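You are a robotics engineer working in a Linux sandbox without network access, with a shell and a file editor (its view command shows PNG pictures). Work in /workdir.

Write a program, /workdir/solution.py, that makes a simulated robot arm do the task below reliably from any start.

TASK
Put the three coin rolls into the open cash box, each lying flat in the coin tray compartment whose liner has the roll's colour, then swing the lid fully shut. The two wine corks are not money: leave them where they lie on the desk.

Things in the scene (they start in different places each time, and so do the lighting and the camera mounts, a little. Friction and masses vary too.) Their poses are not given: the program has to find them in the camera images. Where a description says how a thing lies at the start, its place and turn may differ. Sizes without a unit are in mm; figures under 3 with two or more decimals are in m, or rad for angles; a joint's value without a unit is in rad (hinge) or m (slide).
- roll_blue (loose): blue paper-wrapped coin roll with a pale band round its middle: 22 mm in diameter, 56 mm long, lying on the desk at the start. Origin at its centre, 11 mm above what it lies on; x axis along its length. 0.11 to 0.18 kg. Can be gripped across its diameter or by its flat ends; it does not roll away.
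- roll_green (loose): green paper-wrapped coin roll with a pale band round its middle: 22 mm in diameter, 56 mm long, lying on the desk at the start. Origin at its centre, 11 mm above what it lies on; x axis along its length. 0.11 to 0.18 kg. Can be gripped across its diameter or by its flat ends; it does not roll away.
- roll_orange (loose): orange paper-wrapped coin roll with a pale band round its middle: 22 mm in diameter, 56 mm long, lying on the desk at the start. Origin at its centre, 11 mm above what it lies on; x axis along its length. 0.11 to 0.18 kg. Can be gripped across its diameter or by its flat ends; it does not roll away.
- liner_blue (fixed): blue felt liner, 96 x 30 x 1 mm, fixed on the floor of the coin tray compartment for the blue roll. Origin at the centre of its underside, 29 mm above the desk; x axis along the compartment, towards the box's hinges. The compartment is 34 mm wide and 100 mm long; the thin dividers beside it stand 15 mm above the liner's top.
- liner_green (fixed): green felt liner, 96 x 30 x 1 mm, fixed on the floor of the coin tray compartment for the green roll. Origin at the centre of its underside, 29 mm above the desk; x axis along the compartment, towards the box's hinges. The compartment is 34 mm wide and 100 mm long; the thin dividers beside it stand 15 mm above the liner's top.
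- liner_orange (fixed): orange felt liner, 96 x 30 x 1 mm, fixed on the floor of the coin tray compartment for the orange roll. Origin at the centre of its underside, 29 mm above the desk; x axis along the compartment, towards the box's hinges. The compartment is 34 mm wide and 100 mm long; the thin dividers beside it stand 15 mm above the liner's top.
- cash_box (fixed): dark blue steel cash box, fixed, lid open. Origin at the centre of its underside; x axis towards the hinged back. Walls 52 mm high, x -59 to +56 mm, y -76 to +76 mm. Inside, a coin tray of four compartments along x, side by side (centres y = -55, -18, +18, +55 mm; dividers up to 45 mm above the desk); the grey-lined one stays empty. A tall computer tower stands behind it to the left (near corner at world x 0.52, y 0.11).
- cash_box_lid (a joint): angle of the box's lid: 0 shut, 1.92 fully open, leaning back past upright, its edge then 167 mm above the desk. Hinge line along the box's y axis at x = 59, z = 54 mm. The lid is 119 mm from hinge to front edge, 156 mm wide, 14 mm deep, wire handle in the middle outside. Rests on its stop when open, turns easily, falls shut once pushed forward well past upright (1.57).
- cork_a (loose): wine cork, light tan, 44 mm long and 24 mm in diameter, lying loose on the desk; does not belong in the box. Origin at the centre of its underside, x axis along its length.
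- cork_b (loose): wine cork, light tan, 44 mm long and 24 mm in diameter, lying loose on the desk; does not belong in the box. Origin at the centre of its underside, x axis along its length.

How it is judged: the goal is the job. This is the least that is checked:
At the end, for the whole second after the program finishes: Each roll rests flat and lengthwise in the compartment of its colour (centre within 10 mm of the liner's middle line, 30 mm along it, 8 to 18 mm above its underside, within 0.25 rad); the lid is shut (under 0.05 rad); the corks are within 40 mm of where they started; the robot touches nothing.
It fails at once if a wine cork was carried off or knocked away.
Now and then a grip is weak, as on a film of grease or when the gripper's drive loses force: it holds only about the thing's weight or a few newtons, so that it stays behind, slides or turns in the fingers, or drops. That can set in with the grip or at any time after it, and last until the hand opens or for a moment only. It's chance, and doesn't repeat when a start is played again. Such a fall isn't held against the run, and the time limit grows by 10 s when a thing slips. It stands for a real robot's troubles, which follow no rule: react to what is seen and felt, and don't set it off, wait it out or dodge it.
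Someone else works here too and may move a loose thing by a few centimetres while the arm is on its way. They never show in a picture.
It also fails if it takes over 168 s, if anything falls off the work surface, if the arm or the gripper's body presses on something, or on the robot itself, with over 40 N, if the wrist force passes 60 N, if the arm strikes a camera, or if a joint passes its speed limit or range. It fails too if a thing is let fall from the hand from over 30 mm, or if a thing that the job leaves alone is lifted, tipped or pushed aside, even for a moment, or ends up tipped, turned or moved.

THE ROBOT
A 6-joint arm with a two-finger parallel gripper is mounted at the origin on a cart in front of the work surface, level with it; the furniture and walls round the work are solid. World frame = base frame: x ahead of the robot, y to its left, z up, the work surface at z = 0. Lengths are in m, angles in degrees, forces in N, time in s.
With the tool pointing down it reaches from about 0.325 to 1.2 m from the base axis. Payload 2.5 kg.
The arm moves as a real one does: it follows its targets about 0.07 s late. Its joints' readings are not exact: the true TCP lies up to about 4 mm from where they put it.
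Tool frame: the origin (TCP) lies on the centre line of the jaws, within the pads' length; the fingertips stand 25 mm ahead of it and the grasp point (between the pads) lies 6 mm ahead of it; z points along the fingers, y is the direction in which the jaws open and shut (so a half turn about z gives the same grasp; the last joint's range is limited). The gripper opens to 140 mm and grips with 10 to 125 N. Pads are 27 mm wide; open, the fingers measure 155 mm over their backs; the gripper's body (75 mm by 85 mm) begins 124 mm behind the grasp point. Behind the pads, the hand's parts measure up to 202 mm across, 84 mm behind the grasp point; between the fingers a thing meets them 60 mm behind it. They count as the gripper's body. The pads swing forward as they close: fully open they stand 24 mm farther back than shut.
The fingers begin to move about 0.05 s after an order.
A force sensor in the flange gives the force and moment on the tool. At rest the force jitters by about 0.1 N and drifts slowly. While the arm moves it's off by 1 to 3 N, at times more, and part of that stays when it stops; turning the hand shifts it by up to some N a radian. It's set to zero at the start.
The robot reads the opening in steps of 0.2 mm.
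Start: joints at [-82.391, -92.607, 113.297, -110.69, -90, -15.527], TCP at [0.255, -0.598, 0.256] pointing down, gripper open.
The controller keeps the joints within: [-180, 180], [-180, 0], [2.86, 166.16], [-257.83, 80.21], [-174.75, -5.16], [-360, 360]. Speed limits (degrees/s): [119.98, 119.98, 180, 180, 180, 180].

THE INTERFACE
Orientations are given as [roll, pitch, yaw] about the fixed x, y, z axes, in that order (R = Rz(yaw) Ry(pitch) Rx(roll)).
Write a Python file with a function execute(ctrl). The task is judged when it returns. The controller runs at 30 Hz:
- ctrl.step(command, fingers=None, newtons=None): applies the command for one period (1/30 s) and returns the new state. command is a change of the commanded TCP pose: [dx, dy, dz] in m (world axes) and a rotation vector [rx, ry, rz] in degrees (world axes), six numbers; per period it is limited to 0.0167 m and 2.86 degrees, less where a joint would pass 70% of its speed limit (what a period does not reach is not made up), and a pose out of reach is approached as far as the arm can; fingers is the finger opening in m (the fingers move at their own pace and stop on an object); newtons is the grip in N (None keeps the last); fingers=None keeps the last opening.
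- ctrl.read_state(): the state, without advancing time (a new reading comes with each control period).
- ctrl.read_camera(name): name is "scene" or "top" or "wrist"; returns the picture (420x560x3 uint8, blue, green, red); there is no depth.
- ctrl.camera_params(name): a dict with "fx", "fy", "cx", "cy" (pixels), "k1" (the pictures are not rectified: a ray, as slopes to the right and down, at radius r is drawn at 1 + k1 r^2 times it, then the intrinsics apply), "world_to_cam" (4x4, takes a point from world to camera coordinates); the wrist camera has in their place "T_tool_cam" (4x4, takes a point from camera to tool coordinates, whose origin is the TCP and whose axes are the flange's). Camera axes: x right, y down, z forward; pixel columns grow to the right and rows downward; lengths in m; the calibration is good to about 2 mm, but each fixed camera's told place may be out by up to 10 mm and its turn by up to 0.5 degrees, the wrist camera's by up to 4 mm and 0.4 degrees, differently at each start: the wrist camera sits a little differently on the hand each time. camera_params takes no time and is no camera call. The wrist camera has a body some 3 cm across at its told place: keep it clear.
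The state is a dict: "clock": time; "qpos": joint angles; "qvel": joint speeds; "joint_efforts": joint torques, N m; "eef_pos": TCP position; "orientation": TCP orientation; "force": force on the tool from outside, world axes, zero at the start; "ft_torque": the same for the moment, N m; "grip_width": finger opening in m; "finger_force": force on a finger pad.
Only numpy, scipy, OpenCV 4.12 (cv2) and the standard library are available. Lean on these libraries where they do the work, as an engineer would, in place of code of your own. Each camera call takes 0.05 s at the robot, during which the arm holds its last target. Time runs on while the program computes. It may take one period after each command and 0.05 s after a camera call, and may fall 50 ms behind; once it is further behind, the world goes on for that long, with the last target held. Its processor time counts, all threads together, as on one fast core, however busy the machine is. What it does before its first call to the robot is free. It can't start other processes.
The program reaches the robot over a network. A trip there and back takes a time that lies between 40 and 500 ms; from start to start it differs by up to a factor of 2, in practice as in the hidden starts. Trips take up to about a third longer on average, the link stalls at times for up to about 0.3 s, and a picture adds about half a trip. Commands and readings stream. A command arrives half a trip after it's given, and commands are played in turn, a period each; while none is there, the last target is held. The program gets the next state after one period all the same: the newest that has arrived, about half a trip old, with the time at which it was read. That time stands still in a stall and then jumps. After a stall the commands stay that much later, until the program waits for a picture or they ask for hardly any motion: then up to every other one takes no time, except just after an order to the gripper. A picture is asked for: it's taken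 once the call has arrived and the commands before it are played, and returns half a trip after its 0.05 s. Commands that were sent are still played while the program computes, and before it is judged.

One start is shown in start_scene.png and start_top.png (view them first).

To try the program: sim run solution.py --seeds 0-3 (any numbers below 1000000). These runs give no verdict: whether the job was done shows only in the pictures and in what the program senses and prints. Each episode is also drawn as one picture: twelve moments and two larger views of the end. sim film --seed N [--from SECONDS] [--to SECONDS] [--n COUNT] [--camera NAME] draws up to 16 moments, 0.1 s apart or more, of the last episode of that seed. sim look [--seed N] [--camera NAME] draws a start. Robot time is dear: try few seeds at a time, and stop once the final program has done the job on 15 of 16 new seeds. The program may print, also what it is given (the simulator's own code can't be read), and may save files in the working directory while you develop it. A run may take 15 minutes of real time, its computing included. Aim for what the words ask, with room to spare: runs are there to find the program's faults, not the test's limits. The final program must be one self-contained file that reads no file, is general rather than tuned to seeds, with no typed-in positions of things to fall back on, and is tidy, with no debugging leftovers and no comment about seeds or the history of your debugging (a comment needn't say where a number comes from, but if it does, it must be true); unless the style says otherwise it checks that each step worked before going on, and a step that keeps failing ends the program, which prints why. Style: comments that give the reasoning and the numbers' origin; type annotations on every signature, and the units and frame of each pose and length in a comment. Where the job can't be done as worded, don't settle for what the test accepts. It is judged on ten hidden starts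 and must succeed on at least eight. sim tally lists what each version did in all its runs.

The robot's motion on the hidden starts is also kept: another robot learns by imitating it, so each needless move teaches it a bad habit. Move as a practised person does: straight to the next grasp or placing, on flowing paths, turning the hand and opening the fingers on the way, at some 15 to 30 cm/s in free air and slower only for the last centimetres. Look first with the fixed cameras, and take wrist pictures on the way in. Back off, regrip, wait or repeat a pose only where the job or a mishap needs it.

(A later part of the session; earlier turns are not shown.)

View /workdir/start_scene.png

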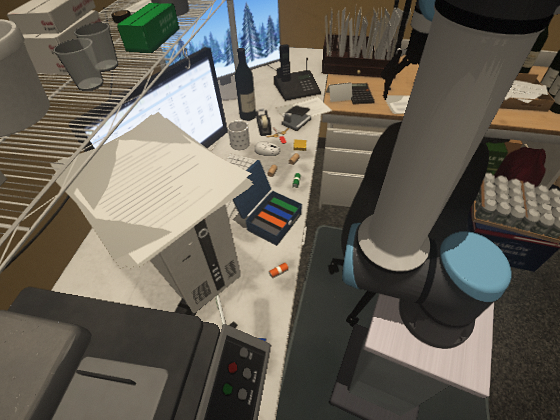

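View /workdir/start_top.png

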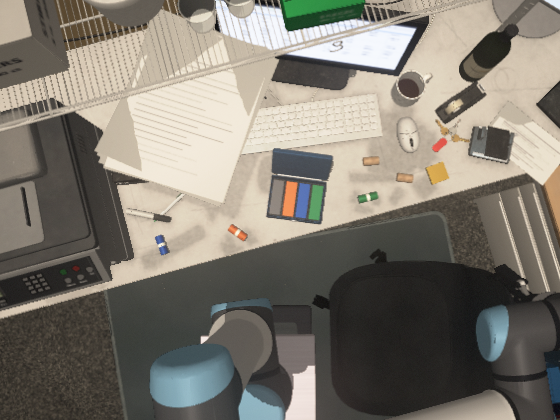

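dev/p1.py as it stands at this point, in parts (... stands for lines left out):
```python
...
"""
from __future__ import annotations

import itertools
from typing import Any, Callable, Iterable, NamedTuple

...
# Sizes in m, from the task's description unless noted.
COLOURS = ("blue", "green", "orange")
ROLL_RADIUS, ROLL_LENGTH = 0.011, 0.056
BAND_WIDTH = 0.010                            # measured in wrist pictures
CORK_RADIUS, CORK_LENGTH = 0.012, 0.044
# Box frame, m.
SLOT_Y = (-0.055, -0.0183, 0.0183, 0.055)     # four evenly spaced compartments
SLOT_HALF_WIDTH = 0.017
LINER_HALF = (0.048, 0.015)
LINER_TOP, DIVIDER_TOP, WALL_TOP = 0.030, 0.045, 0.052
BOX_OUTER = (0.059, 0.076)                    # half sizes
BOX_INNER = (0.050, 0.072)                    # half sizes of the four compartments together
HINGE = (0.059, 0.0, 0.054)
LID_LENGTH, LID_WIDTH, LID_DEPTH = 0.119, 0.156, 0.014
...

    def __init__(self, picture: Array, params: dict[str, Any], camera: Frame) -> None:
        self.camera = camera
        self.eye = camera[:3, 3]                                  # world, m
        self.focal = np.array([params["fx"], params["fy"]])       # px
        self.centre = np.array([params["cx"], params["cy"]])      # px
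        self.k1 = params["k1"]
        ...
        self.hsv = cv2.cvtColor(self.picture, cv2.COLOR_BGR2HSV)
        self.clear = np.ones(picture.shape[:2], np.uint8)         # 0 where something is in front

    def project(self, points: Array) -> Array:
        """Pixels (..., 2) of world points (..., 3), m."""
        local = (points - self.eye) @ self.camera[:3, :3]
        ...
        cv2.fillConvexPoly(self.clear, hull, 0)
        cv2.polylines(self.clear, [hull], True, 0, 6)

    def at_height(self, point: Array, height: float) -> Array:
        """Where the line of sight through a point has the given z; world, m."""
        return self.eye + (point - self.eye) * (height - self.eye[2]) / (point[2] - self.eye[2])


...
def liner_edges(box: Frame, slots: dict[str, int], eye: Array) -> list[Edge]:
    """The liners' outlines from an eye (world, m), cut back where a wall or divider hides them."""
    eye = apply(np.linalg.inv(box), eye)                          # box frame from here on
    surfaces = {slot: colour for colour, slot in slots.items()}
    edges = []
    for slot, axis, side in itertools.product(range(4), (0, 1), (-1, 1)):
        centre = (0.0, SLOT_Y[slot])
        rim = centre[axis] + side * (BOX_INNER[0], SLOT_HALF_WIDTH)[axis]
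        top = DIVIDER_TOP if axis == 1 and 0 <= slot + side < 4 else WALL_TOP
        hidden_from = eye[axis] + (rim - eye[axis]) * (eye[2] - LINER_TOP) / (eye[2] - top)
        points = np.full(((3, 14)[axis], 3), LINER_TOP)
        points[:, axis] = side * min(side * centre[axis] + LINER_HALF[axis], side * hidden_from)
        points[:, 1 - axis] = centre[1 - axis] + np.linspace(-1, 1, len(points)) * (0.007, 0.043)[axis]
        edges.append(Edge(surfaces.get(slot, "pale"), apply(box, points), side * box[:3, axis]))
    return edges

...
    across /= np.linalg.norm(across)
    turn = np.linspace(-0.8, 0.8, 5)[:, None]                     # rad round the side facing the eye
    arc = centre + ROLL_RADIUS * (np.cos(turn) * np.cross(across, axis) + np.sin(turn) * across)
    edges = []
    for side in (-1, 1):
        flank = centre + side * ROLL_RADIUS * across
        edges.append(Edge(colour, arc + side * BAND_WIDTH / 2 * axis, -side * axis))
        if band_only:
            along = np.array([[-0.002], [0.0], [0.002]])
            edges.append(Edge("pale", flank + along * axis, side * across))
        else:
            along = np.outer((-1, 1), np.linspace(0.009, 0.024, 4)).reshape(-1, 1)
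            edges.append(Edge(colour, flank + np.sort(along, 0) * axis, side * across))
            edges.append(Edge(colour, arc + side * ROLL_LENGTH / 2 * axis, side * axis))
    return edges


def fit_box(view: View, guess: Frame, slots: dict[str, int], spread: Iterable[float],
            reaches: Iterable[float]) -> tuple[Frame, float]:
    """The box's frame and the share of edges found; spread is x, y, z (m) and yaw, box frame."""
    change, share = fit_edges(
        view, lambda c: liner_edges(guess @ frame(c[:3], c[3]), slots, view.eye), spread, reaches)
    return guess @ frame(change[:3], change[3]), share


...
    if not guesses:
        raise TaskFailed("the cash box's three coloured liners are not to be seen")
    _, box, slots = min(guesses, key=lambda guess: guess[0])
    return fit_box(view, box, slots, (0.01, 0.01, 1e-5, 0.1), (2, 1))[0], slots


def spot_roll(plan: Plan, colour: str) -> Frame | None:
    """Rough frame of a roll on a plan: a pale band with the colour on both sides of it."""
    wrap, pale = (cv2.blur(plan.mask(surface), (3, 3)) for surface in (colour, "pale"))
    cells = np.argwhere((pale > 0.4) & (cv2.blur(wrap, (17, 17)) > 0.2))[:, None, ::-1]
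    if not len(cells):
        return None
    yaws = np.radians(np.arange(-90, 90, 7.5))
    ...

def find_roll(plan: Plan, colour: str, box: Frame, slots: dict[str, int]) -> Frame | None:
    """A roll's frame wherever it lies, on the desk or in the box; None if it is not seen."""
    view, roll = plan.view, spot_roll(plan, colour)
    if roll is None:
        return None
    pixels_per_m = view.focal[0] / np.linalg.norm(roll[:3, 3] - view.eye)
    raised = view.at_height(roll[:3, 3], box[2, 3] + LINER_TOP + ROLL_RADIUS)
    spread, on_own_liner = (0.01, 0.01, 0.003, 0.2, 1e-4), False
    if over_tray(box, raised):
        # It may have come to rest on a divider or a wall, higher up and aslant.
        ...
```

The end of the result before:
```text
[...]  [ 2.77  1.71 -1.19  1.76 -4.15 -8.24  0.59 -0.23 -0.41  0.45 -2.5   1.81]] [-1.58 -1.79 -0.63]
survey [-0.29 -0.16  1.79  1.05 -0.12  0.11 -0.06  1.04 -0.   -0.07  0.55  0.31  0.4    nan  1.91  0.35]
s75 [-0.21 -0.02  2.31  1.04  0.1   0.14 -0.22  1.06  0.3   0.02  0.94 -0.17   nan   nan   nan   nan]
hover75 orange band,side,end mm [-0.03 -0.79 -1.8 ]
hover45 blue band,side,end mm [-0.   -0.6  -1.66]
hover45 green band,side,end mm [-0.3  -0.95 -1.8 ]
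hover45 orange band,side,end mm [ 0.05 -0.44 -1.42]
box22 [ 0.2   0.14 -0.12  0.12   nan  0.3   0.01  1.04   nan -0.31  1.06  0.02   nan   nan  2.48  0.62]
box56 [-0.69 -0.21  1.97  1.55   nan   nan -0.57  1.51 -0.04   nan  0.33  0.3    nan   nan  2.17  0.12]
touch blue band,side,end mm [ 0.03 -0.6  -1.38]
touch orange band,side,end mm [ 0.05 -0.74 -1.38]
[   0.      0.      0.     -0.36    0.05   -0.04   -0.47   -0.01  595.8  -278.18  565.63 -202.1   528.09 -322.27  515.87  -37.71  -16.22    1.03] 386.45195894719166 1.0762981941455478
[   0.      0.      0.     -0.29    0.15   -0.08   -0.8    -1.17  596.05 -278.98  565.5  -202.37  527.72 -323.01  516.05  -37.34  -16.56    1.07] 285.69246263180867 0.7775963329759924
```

```bash
cd /workdir/dev; python3 - <<'E'
s=open('t4.py').read()
s=s.replace(";v.focal=",";v.eye=v.camera[:3,3];v.focal=")
s=s.replace("    c={}\n","    c={};p1.SLOT_Y=np.array([-x[18],-x[19],x[19],x[18]])*1e-3;p1.LINER_HALF=(.048,x[20]*1e-3);p1.SLOT_HALF_WIDTH=x[21]*1e-3\n").replace("-17,0]","-17,0,55,18.3,15,17]")
open('t4.py','w').write(s+"    print(f.fun[2*len(obs):-8].std())\n")
E
python3 t4.py | tail -6
```

```text
[   3.82   -0.15   -1.82   -0.31    0.13   -0.51    0.     -0.    596.9  -278.1   566.31 -202.38  528.08 -322.7   516.62  -35.93  -16.66    0.64   56.23   18.41   14.56
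   18.96] 162.22097825707925 0.7427089831955853
0.9442403644971707
[   3.69   -0.96   -1.43   -0.31    0.27   -0.5     0.59   -1.62  596.65 -278.26  565.99 -202.31  528.24 -322.89  516.46  -36.19  -16.56    0.47   56.24   18.43   14.55
   19.19] 140.22261298541042 0.6956371402650112
0.870848836614795
```

```bash
cd /workdir/dev; python3 - <<'E'
s=open('p1.py').read()
a=s.index("    surfaces = {slot: colour");b=s.index("        hidden_from")
s=s[:a]+'''    edges = []
    for (colour, slot), axis, side in itertools.product(slots.items(), (0, 1), (-1, 1)):
        centre = (0.0, SLOT_Y[slot])
        rim, top = side * BOX_INNER[axis], WALL_TOP
        if axis == 1 and 0 <= slot + side < len(SLOT_Y):
            rim, top = centre[1] + side * SLOT_HALF_WIDTH, DIVIDER_TOP
'''+s[b:]
s=s.replace('surfaces.get(slot, "pale")','colour').replace("BOX_INNER = (0.050, 0.072)                    # half sizes of the four compartments together","BOX_INNER = (0.053, 0.073)                    # half sizes inside the rim, from wrist pictures")
open('p1.py','w').write(s)
s=open('t4.py').read()
s=s.replace("x[21]*1e-3\n","x[21]*1e-3;p1.BOX_INNER=(.053,x[22]*1e-3)\n").replace("15,17]","15,17,73]")
open('t4.py','w').write(s+"    print(f.fun[:2*len(obs)]/3)\n")
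E
python3 t4.py | tail -20
```

```text
survey [-0.09  0.03  0.07  0.93 -0.32 -0.16  0.95  0.92  0.03 -0.2   0.7   0.15]
s75 [-0.08  0.03 -0.09  1.07 -0.37 -0.18  1.39  0.87  0.12 -0.07  0.75 -0.02]
hover75 orange band,side,end mm [-0.03 -0.79 -1.8 ]
hover45 blue band,side,end mm [-0.   -0.6  -1.66]
hover45 green band,side,end mm [-0.3  -0.95 -1.8 ]
hover45 orange band,side,end mm [ 0.05 -0.44 -1.42]
box22 [  nan  0.3   0.08  1.02  0.16  0.13 -0.05  0.06   nan -0.31  1.08  0.04]
box56 [  nan   nan -0.29  1.21 -0.68 -0.3   0.84  1.3  -0.12   nan  0.61 -0.  ]
touch blue band,side,end mm [ 0.03 -0.6  -1.38]
touch orange band,side,end mm [ 0.05 -0.74 -1.38]
[   4.83    0.26   -2.25   -0.32    0.08   -0.7     0.     -0.    596.97 -278.17  566.2  -202.62  528.02 -322.8   516.28  -35.99  -16.74    0.72   56.06   18.47   14.77
   17.63   75.77] 109.5930974734712 0.784299665563973
0.7542798695338155
[ 0.41 -0.4   0.7  -0.09  0.25  0.31 -1.01  0.51 -0.92  1.36 -0.73  1.57 -0.43 -0.43  0.14 -0.1   1.72 -0.37 -0.44 -0.02  0.05 -0.15 -0.11 -0.04  0.16  2.71  0.23  1.2
  0.78 -0.03  0.24 -0.08]
[   4.44   -0.21   -3.38   -0.33    0.16   -0.57    1.23   -2.14  596.74 -278.37  565.95 -202.38  528.13 -323.02  516.22  -36.2   -16.62    0.46   56.     18.46   14.7
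   18.07   76.23] 81.69121224058942 0.8528646148222728
0.5654152352400301
[ 0.6  -0.72  0.06 -0.42  0.77 -0.14 -0.62  0.19 -1.57  1.06  0.04  1.14 -0.43 -0.57  0.12 -0.31  0.74 -0.07 -0.01  0.    0.34 -0.12 -1.79  0.63  1.2   2.93  0.07  0.97
  1.06  0.09 -0.17 -0.11]
```

```bash
cd /workdir/dev; python3 - <<'E'
s=open('p1.py').read()
def R(a,b):
    global s
    assert a in s,a
    s=s.replace(a,b)
R("BAND_WIDTH = 0.010                            # measured in wrist pictures\n","WRAP_RADIUS, WRAP_LENGTH, BAND_WIDTH = 0.0103, 0.053, 0.010   # as they show in wrist pictures\n")
R("SLOT_Y = (-0.055, -0.0183, 0.0183, 0.055)     # four evenly spaced compartments\nSLOT_HALF_WIDTH = 0.017\n","SLOT_Y = (-0.055, -0.018, 0.018, 0.055)\nSLOT_HALF = (0.050, 0.017)\n")
R("SLOT_HALF_WIDTH","SLOT_HALF[1]")
R("BOX_INNER = (0.053, 0.073)                    #","BOX_INNER = (0.054, 0.075)                    #")
R("flank = centre + side * ROLL_RADIUS * across","flank = centre + side * (ROLL_RADIUS if band_only else WRAP_RADIUS) * across")
R("side * ROLL_LENGTH / 2 * axis","side * WRAP_LENGTH / 2 * axis")
R("(0.01, 0.01, 0.003, 0.2, 1e-4), False","(0.01, 0.01, 1e-5, 0.2, 1e-4), False")
R("box[2, 3] + LINER_TOP + ROLL_RADIUS","LINER_TOP + ROLL_RADIUS")
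R('spread is x, y, z (m) and yaw, box frame','spread is x, y (m) and yaw, box frame')
R("frame(c[:3], c[3]), slots","frame((*c[:2], 0), c[2]), slots");R("frame(change[:3], change[3]), share","frame((*change[:2], 0), change[2]), share");R("(0.01, 0.01, 1e-5, 0.1)","(0.01, 0.01, 0.1)")
R('''def spot_roll(plan: Plan, colour: str)''','def spot_roll(plan: Plan, colour: str, box: Frame)')
R("spot_roll(plan, colour)\n","spot_roll(plan, colour, box)\n")
R('''    cells = np.argwhere((pale > 0.4) & (cv2.blur(wrap, (17, 17)) > 0.2))[:, None, ::-1]
''','''    cells = np.argwhere((pale > 0.4) & (cv2.blur(wrap, (17, 17)) > 0.2))[:, ::-1]
    # The bright hinge between the blue lid and the blue liner would pass for a band.
    to_box = np.linalg.inv(box)
    from_hinge = apply(to_box, plan.view.at_height(plan.world(cells), HINGE[2])) - HINGE
    cells = cells[np.any(np.abs(from_hinge[:, :2]) > (0.009, LID_WIDTH / 2), 1), None]
''')
R('''point: Array, height: float) -> Array:
        """Where the line of sight through a point has the given z; world, m."""
        return self.eye + (point - self.eye) * (height - self.eye[2]) / (point[2] - self.eye[2])''','''points: Array, height: float) -> Array:
        """Where the lines of sight through points have the given z; world, m."""
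        rays = points - self.eye
        return self.eye + rays * (height - self.eye[2]) / rays[..., 2:]''')
import re
s=re.sub(r'\bPlan\b','DeskMap',s);s=re.sub(r'\bplan\b','desk',s);s=s.replace("roll on a desk:","roll on a map:")
open('p1.py','w').write(s)
E
cat > p2.py <<'E'


# -------------------------------------------------------------------- planning
class Block(NamedTuple):
    """A box-shaped obstacle."""
    place: Frame
    low: tuple[float, float, float]      # corners in its own frame, m
    high: tuple[float, float, float]
    slack: float                         # added all round for doubt or roundness, m


def fixture(x: float, y: float, degrees: float, depth: float, width: float, top: float,
            bottom: float = 0.0, slack: float = 0.003) -> Block:
    """A block from its near right corner (world, m), its turn and its sizes (m)."""
    return Block(frame((x, y, 0), np.radians(degrees)), (0, 0, bottom), (depth, width, top), slack)


# The workplace's furniture, only ever used to keep away from. The tower's corner is
# the task's; the rest is measured in the fixed cameras' pictures, to about a centimetre.
FURNITURE = (
    fixture(0.520, 0.110, -22, 0.35, 0.170, 0.34, slack=0.008),           # tower
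    fixture(0.483, 0.058, -20, 0.36, 0.290, 0.375, 0.335, slack=0.008),   # papers overhanging it
    fixture(0.290, 0.322, 13.5, 0.47, 0.400, 0.34, slack=0.008),          # printer
    fixture(0.890, -0.650, 13, 0.30, 1.300, 0.80, 0.42, slack=0.008),     # wire shelf
    fixture(0.712, -0.358, 7, 0.125, 0.430, 0.022),                       # keyboard
    fixture(0.665, -0.470, 5, 0.100, 0.064, 0.036),                       # mouse
    fixture(0.584, -0.547, 17, 0.054, 0.054, 0.018),                      # note pad
    fixture(0.473, 0.245, -12.5, 0.019, 0.130, 0.019),                    # marker
    fixture(0.551, 0.205, 42.5, 0.011, 0.112, 0.012),                     # pen
)

LIFT_OFF = 0.005     # m, least height of a fingertip over a floor: the TCP may be 4 mm out
SET_DOWN = 0.0025    # m left under a roll as the fingers open, so it is never pressed home
STAND_OFF = 0.040    # m back along the fingers for the last look: tips clear of a cork
ROOMY = 0.010        # m of clearance beyond which more is worth nothing
LOOK_OUT = 0.215     # TCP z (world, m) with the fingertips 23 mm above the open lid's edge
FREE_SPEED, NEAR_SPEED = 0.26, 0.07      # m/s
TURN_SPEED = np.radians(75)              # rad/s; the controller allows 86 degrees/s
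TILTS = np.radians((0, 5, -5, 10, -10, 15, -15, 20, -20))


def pose_rotations(poses: Array) -> Rotation:
    """Tool orientations of (n, 6) poses: pointing down, turned by the yaw, then leaned."""
    zero, half = np.zeros(len(poses)), poses[:, 3] / 2
    down = Rotation.from_quat(np.column_stack([np.cos(half), np.sin(half), zero, zero]))
    return Rotation.from_rotvec(np.column_stack([poses[:, 4:], zero])) * down


def to_pose(tool: Frame, near_yaw: float) -> Pose:
    """The pose of a tool frame, its yaw within half a turn of near_yaw (rad)."""
    axis = np.array([tool[1, 2], -tool[0, 2], 0.0])
    lean = axis / np.sinc(np.arcsin(np.linalg.norm(axis)) / np.pi)
    yaw = heading(Rotation.from_rotvec(-lean).as_matrix() @ tool[:3, :3])
    yaw += 2 * np.pi * np.round((near_yaw - yaw) / (2 * np.pi))
    return np.array([*tool[:3, 3], yaw, *lean[:2]])


def backed_off(pose: Pose, distance: float = STAND_OFF) -> Pose:
    """A pose drawn back along its fingers by a distance (m)."""
    return pose - np.r_[pose_rotations(pose[None]).apply((0, 0, distance))[0], 0, 0, 0]


def travel_time(change: Array, speed: Any = FREE_SPEED) -> Array:
    """Seconds that changes of pose (..., 6) take, moving (m/s) and turning together."""
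    return np.hypot(np.linalg.norm(change[..., :3], axis=-1) / speed,
                    np.linalg.norm(change[..., 3:], axis=-1) / TURN_SPEED)


def curve(controls: Iterable[Pose], count: int = 36) -> Array:
    """Poses along a smooth path from the first control pose to the last, rounding the others."""
    controls = np.array(controls)
    knots = np.r_[0, 0, np.linspace(0, 1, len(controls) - 1), 1, 1]
    return BSpline(knots, controls, 2)(np.linspace(0, 1, count))


def cylinder(place: Frame, radius: float, length: float, doubt: float) -> Block:
    """A lying cylinder as a block with rounded edges; lengths in m."""
    rounding = 0.003
    half = (length / 2 - rounding, radius - rounding, radius - rounding)
    return Block(place, tuple(-h for h in half), half, rounding + doubt)


def box_blocks(box: Frame) -> list[Block]:
    """The box's four walls and three dividers."""
    (x, y), x_in, y_in = BOX_OUTER, SLOT_HALF[0], SLOT_Y[-1] + SLOT_HALF[1]
    walls = [((-x, -y), (-x_in, y)), ((x_in, -y), (x, y)), ((-x, -y), (x, -y_in)), ((-x, y_in), (x, y))]
    return ([Block(box, (*low, 0), (*high, WALL_TOP), 0.0) for low, high in walls]
            + [Block(box, (-x, a + SLOT_HALF[1], 0), (x, b - SLOT_HALF[1], DIVIDER_TOP), 0.0)
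               for a, b in itertools.pairwise(SLOT_Y)])


def lid_block(box: Frame) -> Block:
    """The open lid."""
    return Block(lid_frame(box, LID_OPEN), (-LID_LENGTH, -LID_WIDTH / 2, 0),
                 (0, LID_WIDTH / 2, LID_DEPTH), 0.003)


class Space:
    """Clearances and paths for the hand and wrist among obstacles."""

    # The arm's joint readings match a UR10e with the TCP 218 mm from its flange, which
    # gives these lengths (m): TCP to the wrist's centre, from there to the joint before
    # it, and from the arm's plane to the wrist's centre.
    WRIST_BACK, WRIST_LINK, ARM_OFFSET = 0.335, 0.120, 0.174
    LEAST_REACH = 0.335          # m from the base axis: the stated 0.325 and a centimetre

    def __init__(self, blocks: list[Block], camera: Array) -> None:
        inward = np.linalg.inv(np.array([block.place for block in blocks]))
        low, high = np.array([b.low for b in blocks]), np.array([b.high for b in blocks])
        self.turn = inward[:, :3, :3].reshape(-1, 3).astype(np.float32)
        self.shift = (inward[:, :3, 3] - (low + high) / 2).reshape(-1, 1).astype(np.float32)
        self.half = ((high - low) / 2).reshape(-1, 1).astype(np.float32)
        self.slack = np.array([[block.slack] for block in blocks], np.float32)
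        # Balls (tool x, y, z, radius; m) round the gripper's body, the wrist and the camera.
        self.balls = np.array([(0, 0, z, 0.049) for z in np.linspace(-0.145, -0.305, 6)]
                              + [(0, 0, -self.WRIST_BACK, 0.060), (*camera, 0.028)])

    def clearance(self, poses: Array, opening: float, load: Frame | None = None) -> Array:
        """Least gap (m) at each of (n, 6) poses; load is a held roll's frame in the tool frame."""
        fingers = np.vstack(finger_parts(opening))
        balls = [self.balls, np.column_stack([fingers, np.zeros(len(fingers))])]
        if load is not None:
            axis = apply(load, grid(np.linspace(-0.021, 0.021, 5), [0], [0]))
            balls.append(np.column_stack([axis, np.full(len(axis), ROLL_RADIUS)]))
        balls = np.vstack(balls)
        turns = pose_rotations(poses).as_matrix()
        points = poses[:, None, :3] + balls[:, :3] @ turns.transpose(0, 2, 1)

        # The link before the wrist runs back towards the base, square to the tool.
        wrist = poses[:, :3] - self.WRIST_BACK * turns[:, :, 2]
        reach = np.hypot(wrist[:, 0], wrist[:, 1])
        pan = np.arctan2(wrist[:, 1], wrist[:, 0]) - np.arcsin(np.minimum(self.ARM_OFFSET / reach, 1))
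        link = np.cross(np.column_stack([-np.sin(pan), np.cos(pan), 0 * pan]), turns[:, :, 2])
        arm = wrist[:, None] + link[:, None] * self.WRIST_LINK * np.array([[0.5], [1.0]])
        points = np.concatenate([points, arm], 1).reshape(-1, 3).astype(np.float32)
        radii = np.r_[balls[:, 3], 0.055, 0.065]

        outside = np.maximum(np.abs(self.turn @ points.T + self.shift) - self.half, 0) ** 2
        gaps = np.sqrt(outside.reshape(len(self.slack), 3, -1).sum(1)) - self.slack
        gaps = (gaps.min(0).reshape(len(poses), -1) - radii).min(1)
        return np.minimum(gaps, reach - self.LEAST_REACH)

    def route(self, start: Pose, goal: Pose, opening: float, load: Frame | None = None) -> Array:
        """The quickest of a family of arcs that stays clear.

        An arc may rise, lean the wrist towards the robot or bow towards it. With a
        load, height and bowing cost extra: a roll that slips should land softly, on the desk.
        """
        options = []
        for height, lean, bow in itertools.product(
                (0.085, 0.105, 0.13, 0.17, 0.225), np.radians((0, 10, 20, 30)), (0, 0.04, 0.08, 0.13)):
            rise, fall = start.copy(), goal.copy()
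            rise[2], fall[2] = max(start[2], height), max(goal[2], height)
            via = [rise + share * (fall - rise) - (bow, 0, 0, 0, 0, lean) for share in (0.3, 0.7)]
            controls = np.array([start, rise, *via, fall, goal])
            cost = travel_time(np.diff(controls, axis=0)).sum()
            options.append((cost + (0 if load is None else 20 * bow + 10 * height), controls))
        wanted = min(ROOMY, self.clearance(np.array([start, goal]), opening, load).min() - 0.0005)
        best, best_gap = None, 0.002
        for _, controls in sorted(options, key=lambda option: option[0]):
            path = curve(controls)
            gap = self.clearance(path, opening, load).min()
            if gap >= wanted:
                return path
            if gap > best_gap:
                best, best_gap = path, gap
        if best is None:
            raise TaskFailed("there is no clear path for the hand")
        return best


class Grip(NamedTuple):
    """A way to hold a roll.

    By its ends, the 27 mm pads go down into the 34 mm compartment and set it down.
    Across it, roll and pads measure 37 mm, so it has to be let go at the dividers'
    height; that is kept for a roll whose ends cannot be reached.
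    """
    by_ends: bool
    tilt: float          # of the hand about the jaws' axis, rad
    margin: float        # between each open pad and the roll, m

    @property
    def width(self) -> float:
        """Opening when holding the roll, m."""
        return ROLL_LENGTH if self.by_ends else 2 * ROLL_RADIUS

    @property
    def opening(self) -> float:
        """Opening for reaching round the roll, m."""
        return self.width + 2 * self.margin

    @property
    def release(self) -> float:
        """Opening for letting go, m: little, for the lid and the other rolls are near."""
        return self.width + (0.008 if self.by_ends else 0.005)

    def tool(self, roll: Frame, flipped: bool) -> Frame:
        """The tool frame on a roll, as deep as leaves the lowest pad corner clear of the floor."""
        depth = (ROLL_RADIUS - LIFT_OFF - PAD_HALF_WIDTH * abs(np.sin(self.tilt))) / np.cos(self.tilt)
        yaw = np.pi * flipped - np.pi / 2 * self.by_ends
        return (roll @ frame(yaw=yaw, pitch=self.tilt, roll=np.pi)
                @ frame((0, 0, depth - tip_reach(self.width))))

    def load(self) -> Frame:
        """The held roll's frame in the tool frame."""
        return np.linalg.inv(self.tool(np.eye(4), False))


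class Transfer(NamedTuple):
    """How one roll gets from where it lies to its compartment."""
    cost: float          # s, with penalties
    colour: str
    grip: Grip
    grasp: Pose
    flipped: bool        # which way round the hand is over the compartment
    lean: float          # of the hand about the compartment's length, rad


def release_pose(box: Frame, slot: int, grip: Grip, flipped: bool, lean: float) -> Pose:
    """Where the hand lets go of a roll in a compartment."""
    # 4 mm forward of the middle gives the knuckles more room from the lid. A roll held
    # by its ends just turns with the hand, so the tilt it was picked up at is undone.
    seat = frame((-0.004, SLOT_Y[slot], LINER_TOP + ROLL_RADIUS + SET_DOWN),
                 roll=lean + grip.by_ends * grip.tilt * (1 if flipped else -1))
    tool = grip.tool(seat, flipped)                               # box frame
    back = grip.release / 2 + PAD_THICKNESS
    tips = apply(tool, grid((-PAD_HALF_WIDTH, PAD_HALF_WIDTH), (-back, back), [tip_reach(grip.width)]))
    over_wall = np.abs(tips[:, 1]) > SLOT_Y[-1] + LINER_HALF[1]
    floor = LINER_TOP if grip.by_ends else np.where(over_wall, WALL_TOP, DIVIDER_TOP)
    tool[2, 3] += max(0.0, np.max(floor + LIFT_OFF - tips[:, 2]))
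    return to_pose(box @ tool, heading(box) - np.pi / 4)


def crowding(gap: float) -> float:
    """Penalty (s) for a clearance (m): none if roomy, prohibitive under 1.5 mm."""
    return np.inf if gap < 0.0015 else 16 * max(0.0, 1 - gap / ROOMY) ** 2


def plan_transfer(space: Space, hand: Pose, colour: str, roll: Frame, box: Frame,
                  slot: int) -> Transfer | None:
    """The cheapest grasp and release for a roll, or None if the hand cannot get at it."""

    def gap_at(pose: Pose, opening: float) -> float:
        return space.clearance(np.linspace(pose, backed_off(pose), 3), opening).min()

    @functools.cache
    def releases(grip: Grip) -> list[tuple[float, Pose, bool, float]]:
        """Penalty, pose, flip and lean of the best release each way round."""
        best = []
        for flipped in (False, True):
            options = []
            for lean in TILTS:
                pose = release_pose(box, slot, grip, flipped, lean)
                # The pads are bound to be near the dividers, so room is judged above them.
                above = space.clearance(backed_off(pose, 0.03)[None], grip.release)[0]
                penalty = crowding(above) + 3 * abs(lean) + 200 * (pose[2] - WALL_TOP)
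                options.append((penalty, pose, flipped, lean))
            options.sort(key=lambda option: option[0])
            best += itertools.islice((o for o in options if gap_at(o[1], grip.release) > 0.0015), 1)
        return best

    grasps = []
    for by_ends, tilt, flipped in itertools.product((True, False), TILTS, (False, True)):
        if not by_ends and abs(tilt) > np.radians(16):
            continue                    # the pads would no longer reach below the roll's axis
        pose = to_pose(Grip(by_ends, tilt, 0.0).tool(roll, flipped), hand[3])
        cost = travel_time(backed_off(pose) - hand) + 3 * abs(tilt) + (0 if by_ends else 5)
        grasps.append((cost, by_ends, tilt, pose))

    best, best_cost = None, np.inf
    for cost, by_ends, tilt, pose in sorted(grasps, key=lambda grasp: grasp[0]):
        if cost >= best_cost:
            break
        # A wide opening forgives more error; a narrow one fits between neighbours.
        grips = [Grip(by_ends, tilt, margin) for margin in (0.010, 0.006, 0.003)]
        penalties = [crowding(gap_at(pose, g.opening)) + crowding(g.margin) / 3 for g in grips]
        cost += min(penalties)
        if cost >= best_cost:
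            continue
        for penalty, release, flipped, lean in releases(Grip(by_ends, 0.0 if by_ends else tilt, 0.0)):
            total = cost + penalty + travel_time(release - pose)
            if total < best_cost:
                best = Transfer(total, colour, grips[np.argmin(penalties)], pose, flipped, lean)
                best_cost = total
    return best


def lid_stroke(box: Frame, start: Pose, y: float, yaw: float, lean: float) -> tuple[Array, Array]:
    """Paths over the open lid to its back, then forward, pushing it; y in the box frame, m."""

    def at(x: float, z: float) -> Pose:
        """The pose with the shut fingertips at x, z; box frame, m."""
        tips = box @ frame((x, y, z), roll=lean) @ frame(yaw=yaw - heading(box), roll=np.pi)
        return to_pose(tips @ frame((0, 0, -TIP_SHUT)), yaw)

    # The open lid's edge spans x = 100 to 113 mm at z = 167 to 161 mm. The tips push at
    # about 90 mm from the hinge, until the lid is 30 degrees past upright, and run out upwards.
    rise = start + (0, 0, 0.05, 0, 0, 0)
    over = curve([start, rise, at(0.06, 0.195), at(0.145, 0.195), at(0.145, 0.16)])
    push = curve([over[-1], at(0.145, 0.14), at(0.06, 0.146), at(0.005, 0.13), at(-0.01, 0.15)])
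    return over, push


# ------------------------------------------------------------------- the robot
class Robot:
    """Streams smooth motion to the controller and keeps track of the commanded pose."""

    PERIOD = 1 / 30      # s
    GRIP = 20.0          # N: ten times a roll's weight, yet a roll pressed on slides in the pads
    BUMP = 15.0          # N of change within a short straight move; the sensor errs by about 3

    def __init__(self, ctrl: Any) -> None:
        self.ctrl = ctrl
        self.state = ctrl.read_state()
        self.pose = to_pose(self.tool(), 0.0)

    @property
    def opening(self) -> float:
        """Measured finger opening, m."""
        return self.state["grip_width"]

    def tool(self) -> Frame:
        """The measured tool frame."""
        return frame(self.state["eef_pos"], *np.radians(self.state["orientation"])[::-1])

    def step(self, pose: Pose, fingers: float | None = None) -> None:
        """Command a pose, and perhaps an opening (m), for one period."""
        turns = pose_rotations(np.array([self.pose, pose]))
        turn = (turns[1] * turns[0].inv()).as_rotvec(degrees=True)
        self.state = self.ctrl.step([*(pose - self.pose)[:3], *turn], fingers,
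                                    None if fingers is None else self.GRIP)
        self.pose = pose

    def follow(self, legs: list[tuple[Array, float, float | None]],
               stop: Callable[[], bool] = lambda: False) -> bool:
        """Run through legs (poses, speed in m/s, opening in m to take on the way) as one move.

        Returns False if stop() cut it short; the arm then brakes along the path.
        """
        poses = np.vstack([self.pose] + [path for path, _, _ in legs])
        leg_of = np.concatenate([np.full(len(path), i) for i, (path, _, _) in enumerate(legs)])
        speeds = np.array([speed for _, speed, _ in legs])[leg_of]
        times = np.r_[0, np.cumsum(travel_time(np.diff(poses, axis=0), speeds) + 1e-9)]
        orders = [(times[np.argmax(leg_of == i)], leg[2]) for i, leg in enumerate(legs)
                  if leg[2] is not None]
        # The time along the path is smoothed over 0.3 s, for gentle starts and stops,
        # by averaging the poses of the last nine periods.
        weights = np.hanning(11)[1:-1] / np.hanning(11).sum()
        recent, end, whole = np.zeros(len(weights)), times[-1], True
        while recent[0] < end:
            recent = np.r_[recent[1:], min(recent[-1] + self.PERIOD, end)]
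            due = orders and weights @ recent >= orders[0][0]
            self.step(np.array([np.interp(recent, times, column) @ weights for column in poses.T]),
                      orders.pop(0)[1] if due else None)
            if whole and stop():
                end, whole = recent[-1], False
        return whole

    def approach(self, goal: Pose, stop: Callable[[], bool] = lambda: False) -> bool:
        """Cover the last centimetres, lining up first; back out at once on a bump."""
        start, force = self.pose, np.array(self.state["force"])

        def bumped() -> bool:
            return bool(np.linalg.norm(self.state["force"] - force) > self.BUMP)

        path = curve([start, backed_off(goal, 0.85 * STAND_OFF), backed_off(goal, STAND_OFF / 2), goal], 12)
        if self.follow([(path, NEAR_SPEED, None)], lambda: bumped() or stop()):
            return True
        self.follow([(backed_off(goal)[None], NEAR_SPEED, None)])
        return False

    def set_fingers(self, opening: float) -> None:
        """Order an opening (m); wait until the fingers have it or have stopped on something."""
        before, readings = self.opening, {}
        self.step(self.pose, opening)
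        for _ in range(60):             # 2 s outlasts the slowest trip and a stall
            self.step(self.pose)
            readings[self.state["clock"]] = self.opening          # a stall adds no readings
            last = list(readings.values())[-3:]
            stopped = len(last) == 3 and np.ptp(last) < 0.0005 and abs(last[-1] - before) > 0.002
            if stopped or abs(self.opening - opening) < 0.001:
                return

    def picture(self, camera: str) -> Array:
        """A picture, with the state brought up to date."""
        picture = self.ctrl.read_camera(camera)
        self.state = self.ctrl.read_state()
        return picture

    def settle(self) -> None:
        """Let the arm make up the 0.07 s by which it trails its targets."""
        for _ in range(3):
            self.step(self.pose)


# --------------------------------------------------------------------- the job
class Job:
    """What is known of the scene, and the steps that change it."""

    TRIES = 5            # per roll, and for the lid

    def __init__(self, ctrl: Any) -> None:
        self.robot = Robot(ctrl)
        self.params = {name: ctrl.camera_params(name) for name in ("top", "scene", "wrist")}
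        self.mount = np.array(self.params["wrist"]["T_tool_cam"])
        self.mount_errors: list[Array] = []                       # tool frame, m
        self.box_measured = False                                 # from right above it

        view = self.fixed_view("top")
        self.box, self.slots = find_box(view)
        desk = DeskMap(view, ROLL_RADIUS)
        self.corks = find_corks(desk)
        self.rolls: dict[str, Frame] = {}
        self.waiting = list(COLOURS)
        if len(self.update_rolls(desk)) < len(COLOURS):
            seen_from_above = dict(self.rolls)
            self.update_rolls(DeskMap(self.fixed_view("scene"), ROLL_RADIUS))
            self.rolls.update(seen_from_above)
        for colour in set(COLOURS) - set(self.rolls):
            raise TaskFailed(f"neither fixed camera shows the {colour} roll")

    def fixed_view(self, name: str) -> View:
        """A picture from a fixed camera."""
        params = self.params[name]
        return View(self.robot.picture(name), params, np.linalg.inv(params["world_to_cam"]))

    def wrist_view(self, calibrate: bool = False) -> View:
        """A wrist picture with the fingers masked; with empty fingers it can calibrate the mount."""
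        view = View(self.robot.picture("wrist"), self.params["wrist"], self.mount)
        error = mount_error(view, self.robot.opening) if calibrate else None
        if error is not None:
            self.mount_errors.append(error)
        tool = self.robot.tool()
        view.camera = tool @ frame(np.median(self.mount_errors or [np.zeros(3)], 0)) @ self.mount
        for part in finger_parts(self.robot.opening):
            view.hide(apply(tool, part))
        return view

    def update_rolls(self, desk: DeskMap) -> list[str]:
        """Take in the waiting rolls that a map shows; returns their colours."""
        found = {colour: find_roll(desk, colour, self.box, self.slots) for colour in self.waiting}
        found = {colour: roll for colour, roll in found.items() if roll is not None}
        self.rolls.update(found)
        return list(found)

    def update_box(self, view: View, least_share: float) -> bool:
        """Refine the box from a wrist view, if that share of the liners' edges shows."""
        for roll in self.rolls.values():
            rim = ROLL_RADIUS * np.exp(1j * np.linspace(0, 2 * np.pi, 12))
            view.hide(apply(roll, [(end * ROLL_LENGTH / 2, r.real, r.imag) for end in (-1, 1) for r in rim]))
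        spread, reaches = (((0.002, 0.002, 0.003), (5, 3)) if self.box_measured
                           else ((0.008, 0.008, 0.03), (18, 6, 3)))
        box, share = fit_box(view, self.box, self.slots, spread, reaches)
        if share >= least_share:
            self.box = box
        return share >= least_share

    def look(self, register: bool = False) -> list[str]:
        """Update everything from a wrist picture, empty-handed; returns the rolls seen.

        With register, the top camera's error (up to 25 mm, but alike all over the desk)
        is first taken out of all that it saw. That is the shift on which most things
        agree, for one of them may have been moved since.
        """
        self.robot.settle()
        desk = DeskMap(self.wrist_view(calibrate=True), ROLL_RADIUS)
        before = dict(self.rolls)
        seen, corks = self.update_rolls(desk), find_corks(desk)
        if register:
            pairs = [(before[c], self.rolls[c]) for c in seen] + list(itertools.product(self.corks, corks))
            shifts = [(new - old)[:2, 3] for old, new in pairs if distance(old, new) < 0.03]
            shift = max(sorted(shifts, key=np.linalg.norm), default=(0, 0),
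                        key=lambda a: sum(np.linalg.norm(a - b) < 0.006 for b in shifts))
            move = frame((*shift, 0))
            self.box, self.corks = move @ self.box, [move @ cork for cork in self.corks]
            self.rolls.update({c: move @ before[c] for c in COLOURS if c not in seen})
        # A cork is forgotten only when it is seen anew, so one that is hidden stays an obstacle.
        self.corks = corks + [old for old in self.corks
                              if all(distance(old, new) > CORK_LENGTH for new in corks)]
        if not self.box_measured:
            self.update_box(desk.view, 0.4)
        return seen

    def space(self, without: str | None = None, lid: bool = True) -> Space:
        """The obstacles as now known, but for the roll being handled."""
        blocks = [*FURNITURE, *box_blocks(self.box), *([lid_block(self.box)] if lid else [])]
        blocks += [cylinder(cork, CORK_RADIUS, CORK_LENGTH, 0.003) for cork in self.corks]
        blocks += [cylinder(roll, ROLL_RADIUS, ROLL_LENGTH, 0.0)
                   for colour, roll in self.rolls.items() if colour != without]
        return Space(blocks, self.mount[:3, 3])

    def leaving_pose(self) -> Pose:
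        """Where the hand is free to move off: straight back along its fingers if it is down."""
        return backed_off(self.robot.pose, 0.75 * STAND_OFF) if self.down else self.robot.pose

    def travel(self, goal: Pose, opening: float) -> None:
        """Take the empty hand to a pose, setting the fingers (m) on the way."""
        start = self.leaving_pose()
        path = self.space().route(start, goal, max(opening, min(self.robot.opening, 0.08)))
        self.robot.follow([(start[None], 2 * NEAR_SPEED, None), (path, FREE_SPEED, opening)])
        self.down = False

    def plan(self, colours: Iterable[str]) -> Transfer:
        """The easiest transfer among these rolls; taking it away may free another."""
        plans = [plan_transfer(self.space(colour), self.robot.pose, colour, self.rolls[colour],
                               self.box, self.slots[colour]) for colour in colours]
        if not any(plans):
            raise TaskFailed(f"the fingers have no room round the {' or '.join(colours)} roll")
        return min(filter(None, plans), key=lambda transfer: transfer.cost)

    def survey(self) -> None:
        """Head for the first roll, and look while still higher than the lid."""
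        first = self.plan(self.waiting)
        self.travel(backed_off(first.grasp, LOOK_OUT - first.grasp[2]), first.grip.opening)
        self.look(register=True)

    def pick(self, transfer: Transfer) -> Transfer | None:
        """Close the fingers on a roll; returns the transfer as last planned, or None on a miss."""
        colour = transfer.colour
        for _ in range(self.TRIES):
            self.travel(backed_off(transfer.grasp), transfer.grip.opening)
            if colour not in self.look():
                self.search(colour)
            transfer = self.plan([colour])
            # If someone has moved the roll, go and look at it again where it now lies.
            error = backed_off(transfer.grasp) - self.robot.pose
            if np.linalg.norm(error[:3]) < 0.012 and np.linalg.norm(error[3:]) < np.radians(12):
                break
        else:
            raise TaskFailed(f"the {colour} roll is never where it was last seen")
        self.robot.step(self.robot.pose, transfer.grip.opening)
        if not self.robot.approach(transfer.grasp):
            return None
        self.down = True
        # Ordered 12 mm past the roll, the fingers give away at once when it is gone.
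        self.robot.set_fingers(transfer.grip.width - 0.012)
        if abs(self.robot.opening - transfer.grip.width) < 0.004:
            return transfer
        self.robot.set_fingers(transfer.grip.opening)
        return None

    def place(self, transfer: Transfer) -> bool:
        """Carry the held roll to its compartment and let go; False if it is lost on the way."""
        robot, colour, grip = self.robot, transfer.colour, transfer.grip

        def goal() -> Pose:
            return release_pose(self.box, self.slots[colour], grip, transfer.flipped, transfer.lean)

        def lost() -> bool:
            """Whether the roll has left the fingers; until then its place follows the hand."""
            if robot.opening < grip.width - 0.005:
                return True
            self.rolls[colour] = robot.tool() @ grip.load()
            return False

        start = self.leaving_pose()
        path = self.space(colour).route(start, backed_off(goal()), grip.width, grip.load())
        carried = robot.follow([(start[None], 2 * NEAR_SPEED, None), (path, FREE_SPEED, None)],
                               lambda: lost() and robot.pose[2] >= start[2])
        self.down = False
        if not carried:
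            return False
        for _ in range(self.TRIES):
            robot.settle()
            view = self.wrist_view()
            if lost():
                return False
            sag = self.sag(view, colour)
            if not self.update_box(view, 0.12) and not self.box_measured:
                raise TaskFailed("the coin tray is not to be seen under the hand")
            self.box_measured = True
            if robot.approach(backed_off(goal(), sag), lost):
                self.down = True
                robot.set_fingers(grip.release)
                return True
        raise TaskFailed(f"something keeps blocking the {colour} compartment")

    def sag(self, view: View, colour: str) -> float:
        """How far (m) the held roll has slid or tipped down in the pads, by its band."""
        held = self.rolls[colour]
        level = frame(held[:3, 3], heading(held))
        roll, share = fit_roll(view, level, colour, (0.001, 0.0005, 0.005, 0.01, 0.02), (8, 4, 2), True)
        if share < 0.4:
            return ROLL_RADIUS          # not where it should be: allow for a long slide
        sag = held[2, 3] - roll[2, 3] + abs(roll[2, 0]) * ROLL_LENGTH / 2
        return float(np.clip(sag - SET_DOWN, 0, ROLL_RADIUS))

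    def search(self, colour: str) -> None:
        """Find a roll that is out of the wrist's sight: from higher up, then by the fixed cameras."""
        last, space = self.rolls[colour][:2, 3], self.space()
        for back in (0.0, 0.04, 0.08, 0.12):                      # m towards the robot
            above = np.array([last[0] - back, last[1], LOOK_OUT, self.robot.pose[3], 0, 0])
            if space.clearance(above[None], 0.14)[0] > ROOMY:
                self.travel(above, 0.08)
                self.robot.set_fingers(0.14)
                if colour in self.look():
                    return
                break
        for name in ("scene", "top"):
            roll = find_roll(DeskMap(self.fixed_view(name), ROLL_RADIUS), colour, self.box, self.slots)
            if roll is not None:
                self.rolls[colour] = roll
                return
        raise TaskFailed(f"the {colour} roll is nowhere to be seen")

    def seated(self, colour: str) -> bool:
        """Whether a roll, as last seen, lies flat and lengthwise in its compartment."""
        roll = np.linalg.inv(self.box) @ self.rolls[colour]       # box frame
        off = roll[:3, 3] - (0, SLOT_Y[self.slots[colour]], LINER_TOP + ROLL_RADIUS)
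        # The compartment leaves 22 mm of play along and 6 mm across; on a divider it lies 15 mm high.
        return bool(np.all(np.abs(off) < (0.026, 0.009, 0.008)) and abs(roll[0, 0]) > np.cos(0.23))

    def stow_rolls(self) -> None:
        """Put every roll away, seeing each one in its place before going for the next."""
        tries = dict.fromkeys(COLOURS, 0)
        while self.waiting:
            planned = self.plan(self.waiting)
            colour = planned.colour
            tries[colour] += 1
            if tries[colour] > self.TRIES:
                raise TaskFailed(f"the {colour} roll is not in after {self.TRIES} tries")
            transfer = self.pick(planned)
            if transfer is None:
                print(f"missed the {colour} roll")
                continue
            if not self.place(transfer):
                print(f"the {colour} roll slipped out of the fingers")
                self.robot.set_fingers(transfer.grip.opening)
            if colour not in self.look():
                self.search(colour)
            if self.seated(colour):
                self.waiting.remove(colour)
                print(f"the {colour} roll lies in its compartment")

    def lid_is_shut(self) -> bool:
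        self.robot.settle()
        self.wrist_view()
        self.fixed_view("scene")
        return True

    def shut_lid(self) -> None:
        """Reach over the lid and draw it forward with the shut fingers until it falls to."""
        for _ in range(self.TRIES):
            start, with_lid, without_lid = self.leaving_pose(), self.space(), self.space(lid=False)
            # Push right of the handle, away from the tower, with the hand turned as it is if that fits.
            for yaw, lean in itertools.product((start[3], heading(self.box)), np.radians((0, 10, 20))):
                over, push = lid_stroke(self.box, start, -0.05, yaw, lean)
                if min(with_lid.clearance(over, 0.01).min(), without_lid.clearance(push, 0.01).min()) > 0.005:
                    break
            else:
                raise TaskFailed("the hand has no room behind the lid")
            self.robot.follow([(start[None], 2 * NEAR_SPEED, None), (over, FREE_SPEED, 0.002),
                               (push, 2 * NEAR_SPEED, None)])
            self.down = False
            if self.lid_is_shut():
                print("the lid is shut")
                return
        raise TaskFailed("the lid does not shut")


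def execute(ctrl: Any) -> None:
    """Do the job, or print why it cannot be done."""
    cv2.setNumThreads(1)                # processor time counts for all threads together
    try:
        job = Job(ctrl)
        job.survey()
        job.stow_rolls()
        job.shut_lid()
    except TaskFailed as reason:
        print(f"stopped: {reason}")
E
python3 - <<'E'
s=open('p1.py').read()+open('p2.py').read()
def R(a,b):
    global s
    assert a in s,a
    s=s.replace(a,b)
R("import itertools","import functools\nimport itertools")
R("        self.eye = camera[:3, 3]                                  # world, m\n","")
R("    def project(self",'''    @property
    def eye(self) -> Array:
        """The camera's position; world, m."""
        return self.camera[:3, 3]

    def project(self''')
R("def grid(",'''def distance(a: Frame, b: Frame) -> float:
    """Distance between two frames' origins as seen from above, m."""
    return float(np.linalg.norm(a[:2, 3] - b[:2, 3]))


def grid(''')
R("# from right above it\n","# from right above it\n        self.down = False                                         # the fingers are round a roll\n")
open('../solution.py','w').write(s)
E
cat > t5.py <<'E'
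import sys;sys.path.insert(0,'/workdir')
from solution import *
import glob,pickle,time
np.set_printoptions(precision=0,suppress=True,linewidth=170)
class C:
    def __init__(s,d):s.d=d
    def read_state(s):return s.d['s']
    def read_camera(s,n):return s.d[n]
    def camera_params(s,n):return s.d[n+'_p']
P=lambda p:np.r_[p[:3]*1e3,np.degrees(p[3:])]
for i,f in enumerate(sorted(glob.glob('cap_*.pkl'))):
    j=Job(C(pickle.load(open(f,'rb'))));print('seed',i)
    while j.waiting:
        t0=time.process_time();t=j.plan(j.waiting);t1=time.process_time();c=t.colour;g=t.grip
        a=j.space().route(j.leaving_pose(),backed_off(t.grasp),g.opening);ga=j.space().clearance(a,g.opening).min()
        r=release_pose(j.box,j.slots[c],g,t.flipped,t.lean);sp=j.space(c)
        b=sp.route(backed_off(t.grasp,.03),backed_off(r),g.width,g.load())
        print(' ',c[:3],j.slots[c],'ends' if g.by_ends else 'ACROSS',g.margin,P(t.grasp),P(r),'gaps',1e3*np.array([sp.clearance(t.grasp[None],g.opening)[0],sp.clearance(r[None],g.release)[0],ga,sp.clearance(b,g.width,g.load()).min()]),'mid',P(a[18])[[0,2,5]],P(b[18])[[0,2,5]],'cost %.1f cpu %.2f %.2f'%(t.cost,t1-t0,time.process_time()-t1))
        j.robot.pose=r;j.down=True;j.waiting.remove(c);j.rolls[c]=j.box@frame((0,SLOT_Y[j.slots[c]],.041))
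    o,p=lid_stroke(j.box,j.leaving_pose(),-.05,r[3],0);print('  lid',j.space().clearance(o,.01).min(),j.space(lid=False).clearance(p,.01).min())
E
OPENBLAS_NUM_THREADS=1 python3 t5.py
```

```text
seed 0
  gre 0 ends 0.01 [ 567. -202.   27. -107.   -0.   -0.] [ 499.  -89.   60. -107.    0.    0.] gaps [14.  3. 28. 18.] mid [418. 167.   0.] [491.  93.  -0.] cost 4.2 cpu 0.06 0.02
  blu 1 ends 0.01 [ 597. -278.   27. -132.   -0.   -0.] [ 509.  -53.   60. -107.    0.    0.] gaps [53.  3. 14. 14.] mid [510.  87.  -0.] [511.  93.  -0.] cost 3.4 cpu 0.04 0.02
  ora 2 ends 0.01 [ 529. -322.   27. -102.   -0.   -0.] [ 519.  -20.   60. -107.    5.   -1.] gaps [92.  3. 17. 16.] mid [479.  87.  -0.] [483.  93.  -1.] cost 4.0 cpu 0.02 0.02
  lid 0.01216082088649273 0.05557506024837494
seed 1
  blu 3 ends 0.01 [ 552. -384.   27.  -84.   -0.    0.] [495. -56.  60. -75.  -0.   0.] gaps [16.  3. 29. 15.] mid [410. 167.   0.] [522.  93.   0.] cost 4.5 cpu 0.06 0.01
  ora 2 ends 0.01 [434. 139.  28. -82.  -5.  -1.] [505. -92.  61. -75.  -0.   0.] gaps [18.  3. 16. 12.] mid [423.  87. -10.] [471.  93. -20.] cost 3.6 cpu 0.04 0.01
  gre 1 ends 0.01 [ 463.   32.   29. -120.    9.   -5.] [ 514. -126.   62.  -75.   -0.    0.] gaps [21.  3. 15. 10.] mid [481.  88.  -3.] [489.  94.  -2.] cost 3.8 cpu 0.02 0.01
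  lid 0.015106914564967155 0.029863404631614687
seed 2
  gre 3 ends 0.01 [ 595. -284.   27. -103.   -0.   -0.] [515.  -1.  60. -87.   5.   0.] gaps [30.  3. 29. 10.] mid [433. 167.  -0.] [553. 130.   0.] cost 5.0 cpu 0.06 0.01
  blu 1 ends 0.01 [ 560. -194.   27. -175.   -0.   -0.] [519. -73.  60. -87.  -0.   0.] gaps [14.  3.  9. 11.] mid [499.  87.   0.] [538.  93.  -0.] cost 4.2 cpu 0.04 0.01
  ora 0 ends 0.006 [ 422.   63.   28. -118.    4.   -2.] [ 521. -109.   61.  -87.    0.    0.] gaps [ 9.  3. 11. 11.] mid [468.  87. -11.] [473. 105.  -1.] cost 4.6 cpu 0.02 0.01
  lid 0.013977235183119774 0.022764193415641787
seed 3
  blu 2 ends 0.01 [ 629. -362.   27. -109.   -0.   -0.] [ 541.  -51.   60. -104.    0.    0.] gaps [ 8.  3. 17. 12.] mid [450. 167.   0.] [543. 105.  -0.] cost 5.3 cpu 0.09 0.02
  gre 1 ends 0.01 [ 428.  107.   28. -187.   -1.   -5.] [ 532.  -86.   61. -104.    0.    0.] gaps [27.  3. 16. 14.] mid [440.  87. -13.] [481.  93. -12.] cost 4.6 cpu 0.07 0.01
  ora 0 ACROSS 0.01 [ 620. -210.   32.  -98.   10.   -1.] [ 528. -119.   80.  -15.   -7.   12.] gaps [14.  5. 13.  8.] mid [498.  88.  -1.] [446. 103.   6.] cost 13.5 cpu 0.05 0.07
  lid 0.007072486847639083 0.014411725968122482
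seed 4
  ora 1 ends 0.01 [ 589. -380.   27. -146.   -0.   -0.] [ 495.  -39.   60. -105.    0.    0.] gaps [30.  3. 29. 18.] mid [430. 167.   0.] [500.  93.  -0.] cost 5.0 cpu 0.06 0.02
  blu 2 ends 0.01 [ 603. -269.   27. -123.    0.    0.] [ 504.   -6.   60. -105.    5.   -1.] gaps [29.  3. 17. 11.] mid [472.  87.   0.] [511. 130.  -1.] cost 3.9 cpu 0.04 0.03
  gre 3 ends 0.01 [ 597. -202.   27. -122.    0.    0.] [ 513.   27.   60. -105.   14.   -4.] gaps [23.  3. 16. 12.] mid [473.  87.  -1.] [472.  92.  -2.] cost 4.3 cpu 0.02 0.03
  lid 0.01170060969889164 0.04912963008880615
seed 5
  blu 0 ends 0.01 [ 558. -252.   27. -136.   -0.   -0.] [504. -86.  60. -98.   0.   0.] gaps [29.  3. 29. 13.] mid [414. 167.  -0.] [530.  93.  -0.] cost 4.5 cpu 0.09 0.01
  gre 2 ends 0.01 [ 619. -319.   27.  -63.   -0.    0.] [514. -15.  60. -98.   5.  -1.] gaps [ 8.  3. 18. 16.] mid [524.  87.   0.] [524.  93.  -0.] cost 4.7 cpu 0.07 0.02
  ora 3 ACROSS 0.01 [437. 245.  30. -26.   0.   0.] [518.  20.  78.  -8.  10.  -1.] gaps [12.  5. 11.  3.] mid [393.  87. -10.] [349. 102.  -1.] cost 13.1 cpu 0.05 0.07
  lid 0.00791658705472946 0.015127667158842086
seed 6
  ora 1 ends 0.01 [ 572. -280.   27. -147.   -0.   -0.] [504. -57.  60. -94.   0.   0.] gaps [12.  3. 29. 15.] mid [421. 167.   0.] [536. 130.  -0.] cost 4.9 cpu 0.06 0.01
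  gre 0 ends 0.01 [ 528. -205.   27. -168.    0.    0.] [501. -94.  60. -94.   0.   0.] gaps [27.  3. 15. 16.] mid [477.  87.   0.] [514.  93.   0.] cost 3.8 cpu 0.04 0.01
  blu 2 ends 0.01 [ 648. -280.   27. -169.   -0.   -0.] [506. -23.  60. -94.   5.  -0.] gaps [34.  3. 13. 12.] mid [538.  87.  -0.] [534. 105.  -0.] cost 4.7 cpu 0.02 0.02
  lid 0.01216082088649273 0.0338540027141571
seed 7
  gre 1 ends 0.01 [ 542. -264.   27. -115.   -0.   -0.] [518. -62.  60. -99.   0.   0.] gaps [38.  3. 29. 13.] mid [405. 167.  -0.] [530. 105.  -0.] cost 4.3 cpu 0.06 0.01
  blu 3 ends 0.01 [ 621. -338.   27. -188.   -0.    0.] [530.   7.  60. -99.  10.  -2.] gaps [34.  3. 14. 14.] mid [532.  87.   0.] [533.  92.  -1.] cost 5.5 cpu 0.04 0.02
  ora 0 ends 0.01 [ 468.  180.   31. -143.   12.  -16.] [513. -99.  64. -99.  -0.   0.] gaps [ 8.  3. 13. 14.] mid [412.  87.  -9.] [448.  95.  -8.] cost 5.4 cpu 0.02 0.02
  lid 0.016656020656228065 0.036006914973258974
seed 8
  ora 0 ends 0.01 [ 624. -265.   27.  -13.   -0.    0.] [ 549. -169.   60.  -80.   -0.    0.] gaps [12.  3. 16. 11.] mid [448. 167.  -0.] [585. 105.   0.] cost 4.7 cpu 0.07 0.01
  gre 3 ends 0.01 [ 418.  237.   27. -130.    0.    0.] [530. -61.  60. -80.  -0.   0.] gaps [25.  3. 16. 12.] mid [440.  87. -10.] [397.  93. -10.] cost 4.7 cpu 0.04 0.03
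  blu 1 ends 0.01 [435. 142.  29. -26.  -4.  -9.] [ 543. -132.   62.  -80.   -0.    0.] gaps [16.  3. 15. 14.] mid [437.  87. -15.] [449.  94. -14.] cost 4.6 cpu 0.02 0.02
  lid 0.0069696182012558006 0.0069696182012558006
seed 9
  ora 0 ends 0.01 [ 636. -290.   27.  -81.   -0.    0.] [ 515. -110.   60. -102.    0.    0.] gaps [16.  3. 29. 19.] mid [454. 167.   0.] [533.  93.   0.] cost 4.5 cpu 0.07 0.02
  blu 1 ends 0.01 [ 619. -213.   30. -140.   10.  -11.] [ 523.  -74.   63. -102.   -0.    0.] gaps [10.  3. 15. 11.] mid [526.  87.  -6.] [526. 105.  -5.] cost 4.0 cpu 0.04 0.02
  gre 3 ends 0.01 [ 587. -402.   27. -177.    0.    0.] [ 538.   -6.   60. -102.   10.   -2.] gaps [33.  3. 17. 15.] mid [516.  89.   0.] [521.  92.  -1.] cost 5.5 cpu 0.02 0.02
  lid 0.011514466255903244 0.03909187257289887
seed 10
  gre 2 ends 0.01 [ 561. -224.   27.  -44.   -0.    0.] [520. -43.  60. -81.  -0.   0.] gaps [32.  3. 29. 12.] mid [415. 167.   0.] [540.  93.   0.] cost 4.5 cpu 0.07 0.01
  ora 1 ends 0.01 [ 621. -255.   27.  -25.   -0.    0.] [526. -78.  60. -81.  -0.   0.] gaps [39.  4. 16. 10.] mid [533.  87.   0.] [571. 105. -30.] cost 3.8 cpu 0.04 0.01
  blu 0 ends 0.01 [ 461.  108.   29. -179.    0.  -10.] [ 532. -115.   62.  -81.    0.    0.] gaps [24.  3. 12. 12.] mid [449.  87.  -5.] [496. 105. -15.] cost 5.2 cpu 0.02 0.01
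  lid 0.011172572731971739 0.011172572731971739
seed 11
  blu 1 ends 0.01 [ 586. -394.   27.    9.   -0.   -0.] [497. -63.  60.  74.  -0.  -0.] gaps [34.  3. 29. 14.] mid [428. 167.  -0.] [500.  93.  -0.] cost 5.1 cpu 0.07 0.02
  gre 2 ends 0.01 [406. 125.  27. 106.  -0.   0.] [506. -31.  60.  74.  10.  -3.] gaps [27.  3. 14. 11.] mid [449.  87. -10.] [417.  92. -11.] cost 3.8 cpu 0.04 0.02
  ora 3 ends 0.01 [ 628. -295.   27.  -28.    0.   -0.] [ 517.    5.   60. -106.   10.   -3.] gaps [35.  3. 13. 12.] mid [489.  87.  -1.] [489.  92.  -1.] cost 5.4 cpu 0.02 0.03
  lid 0.011514464393258095 0.06825588881969452
```

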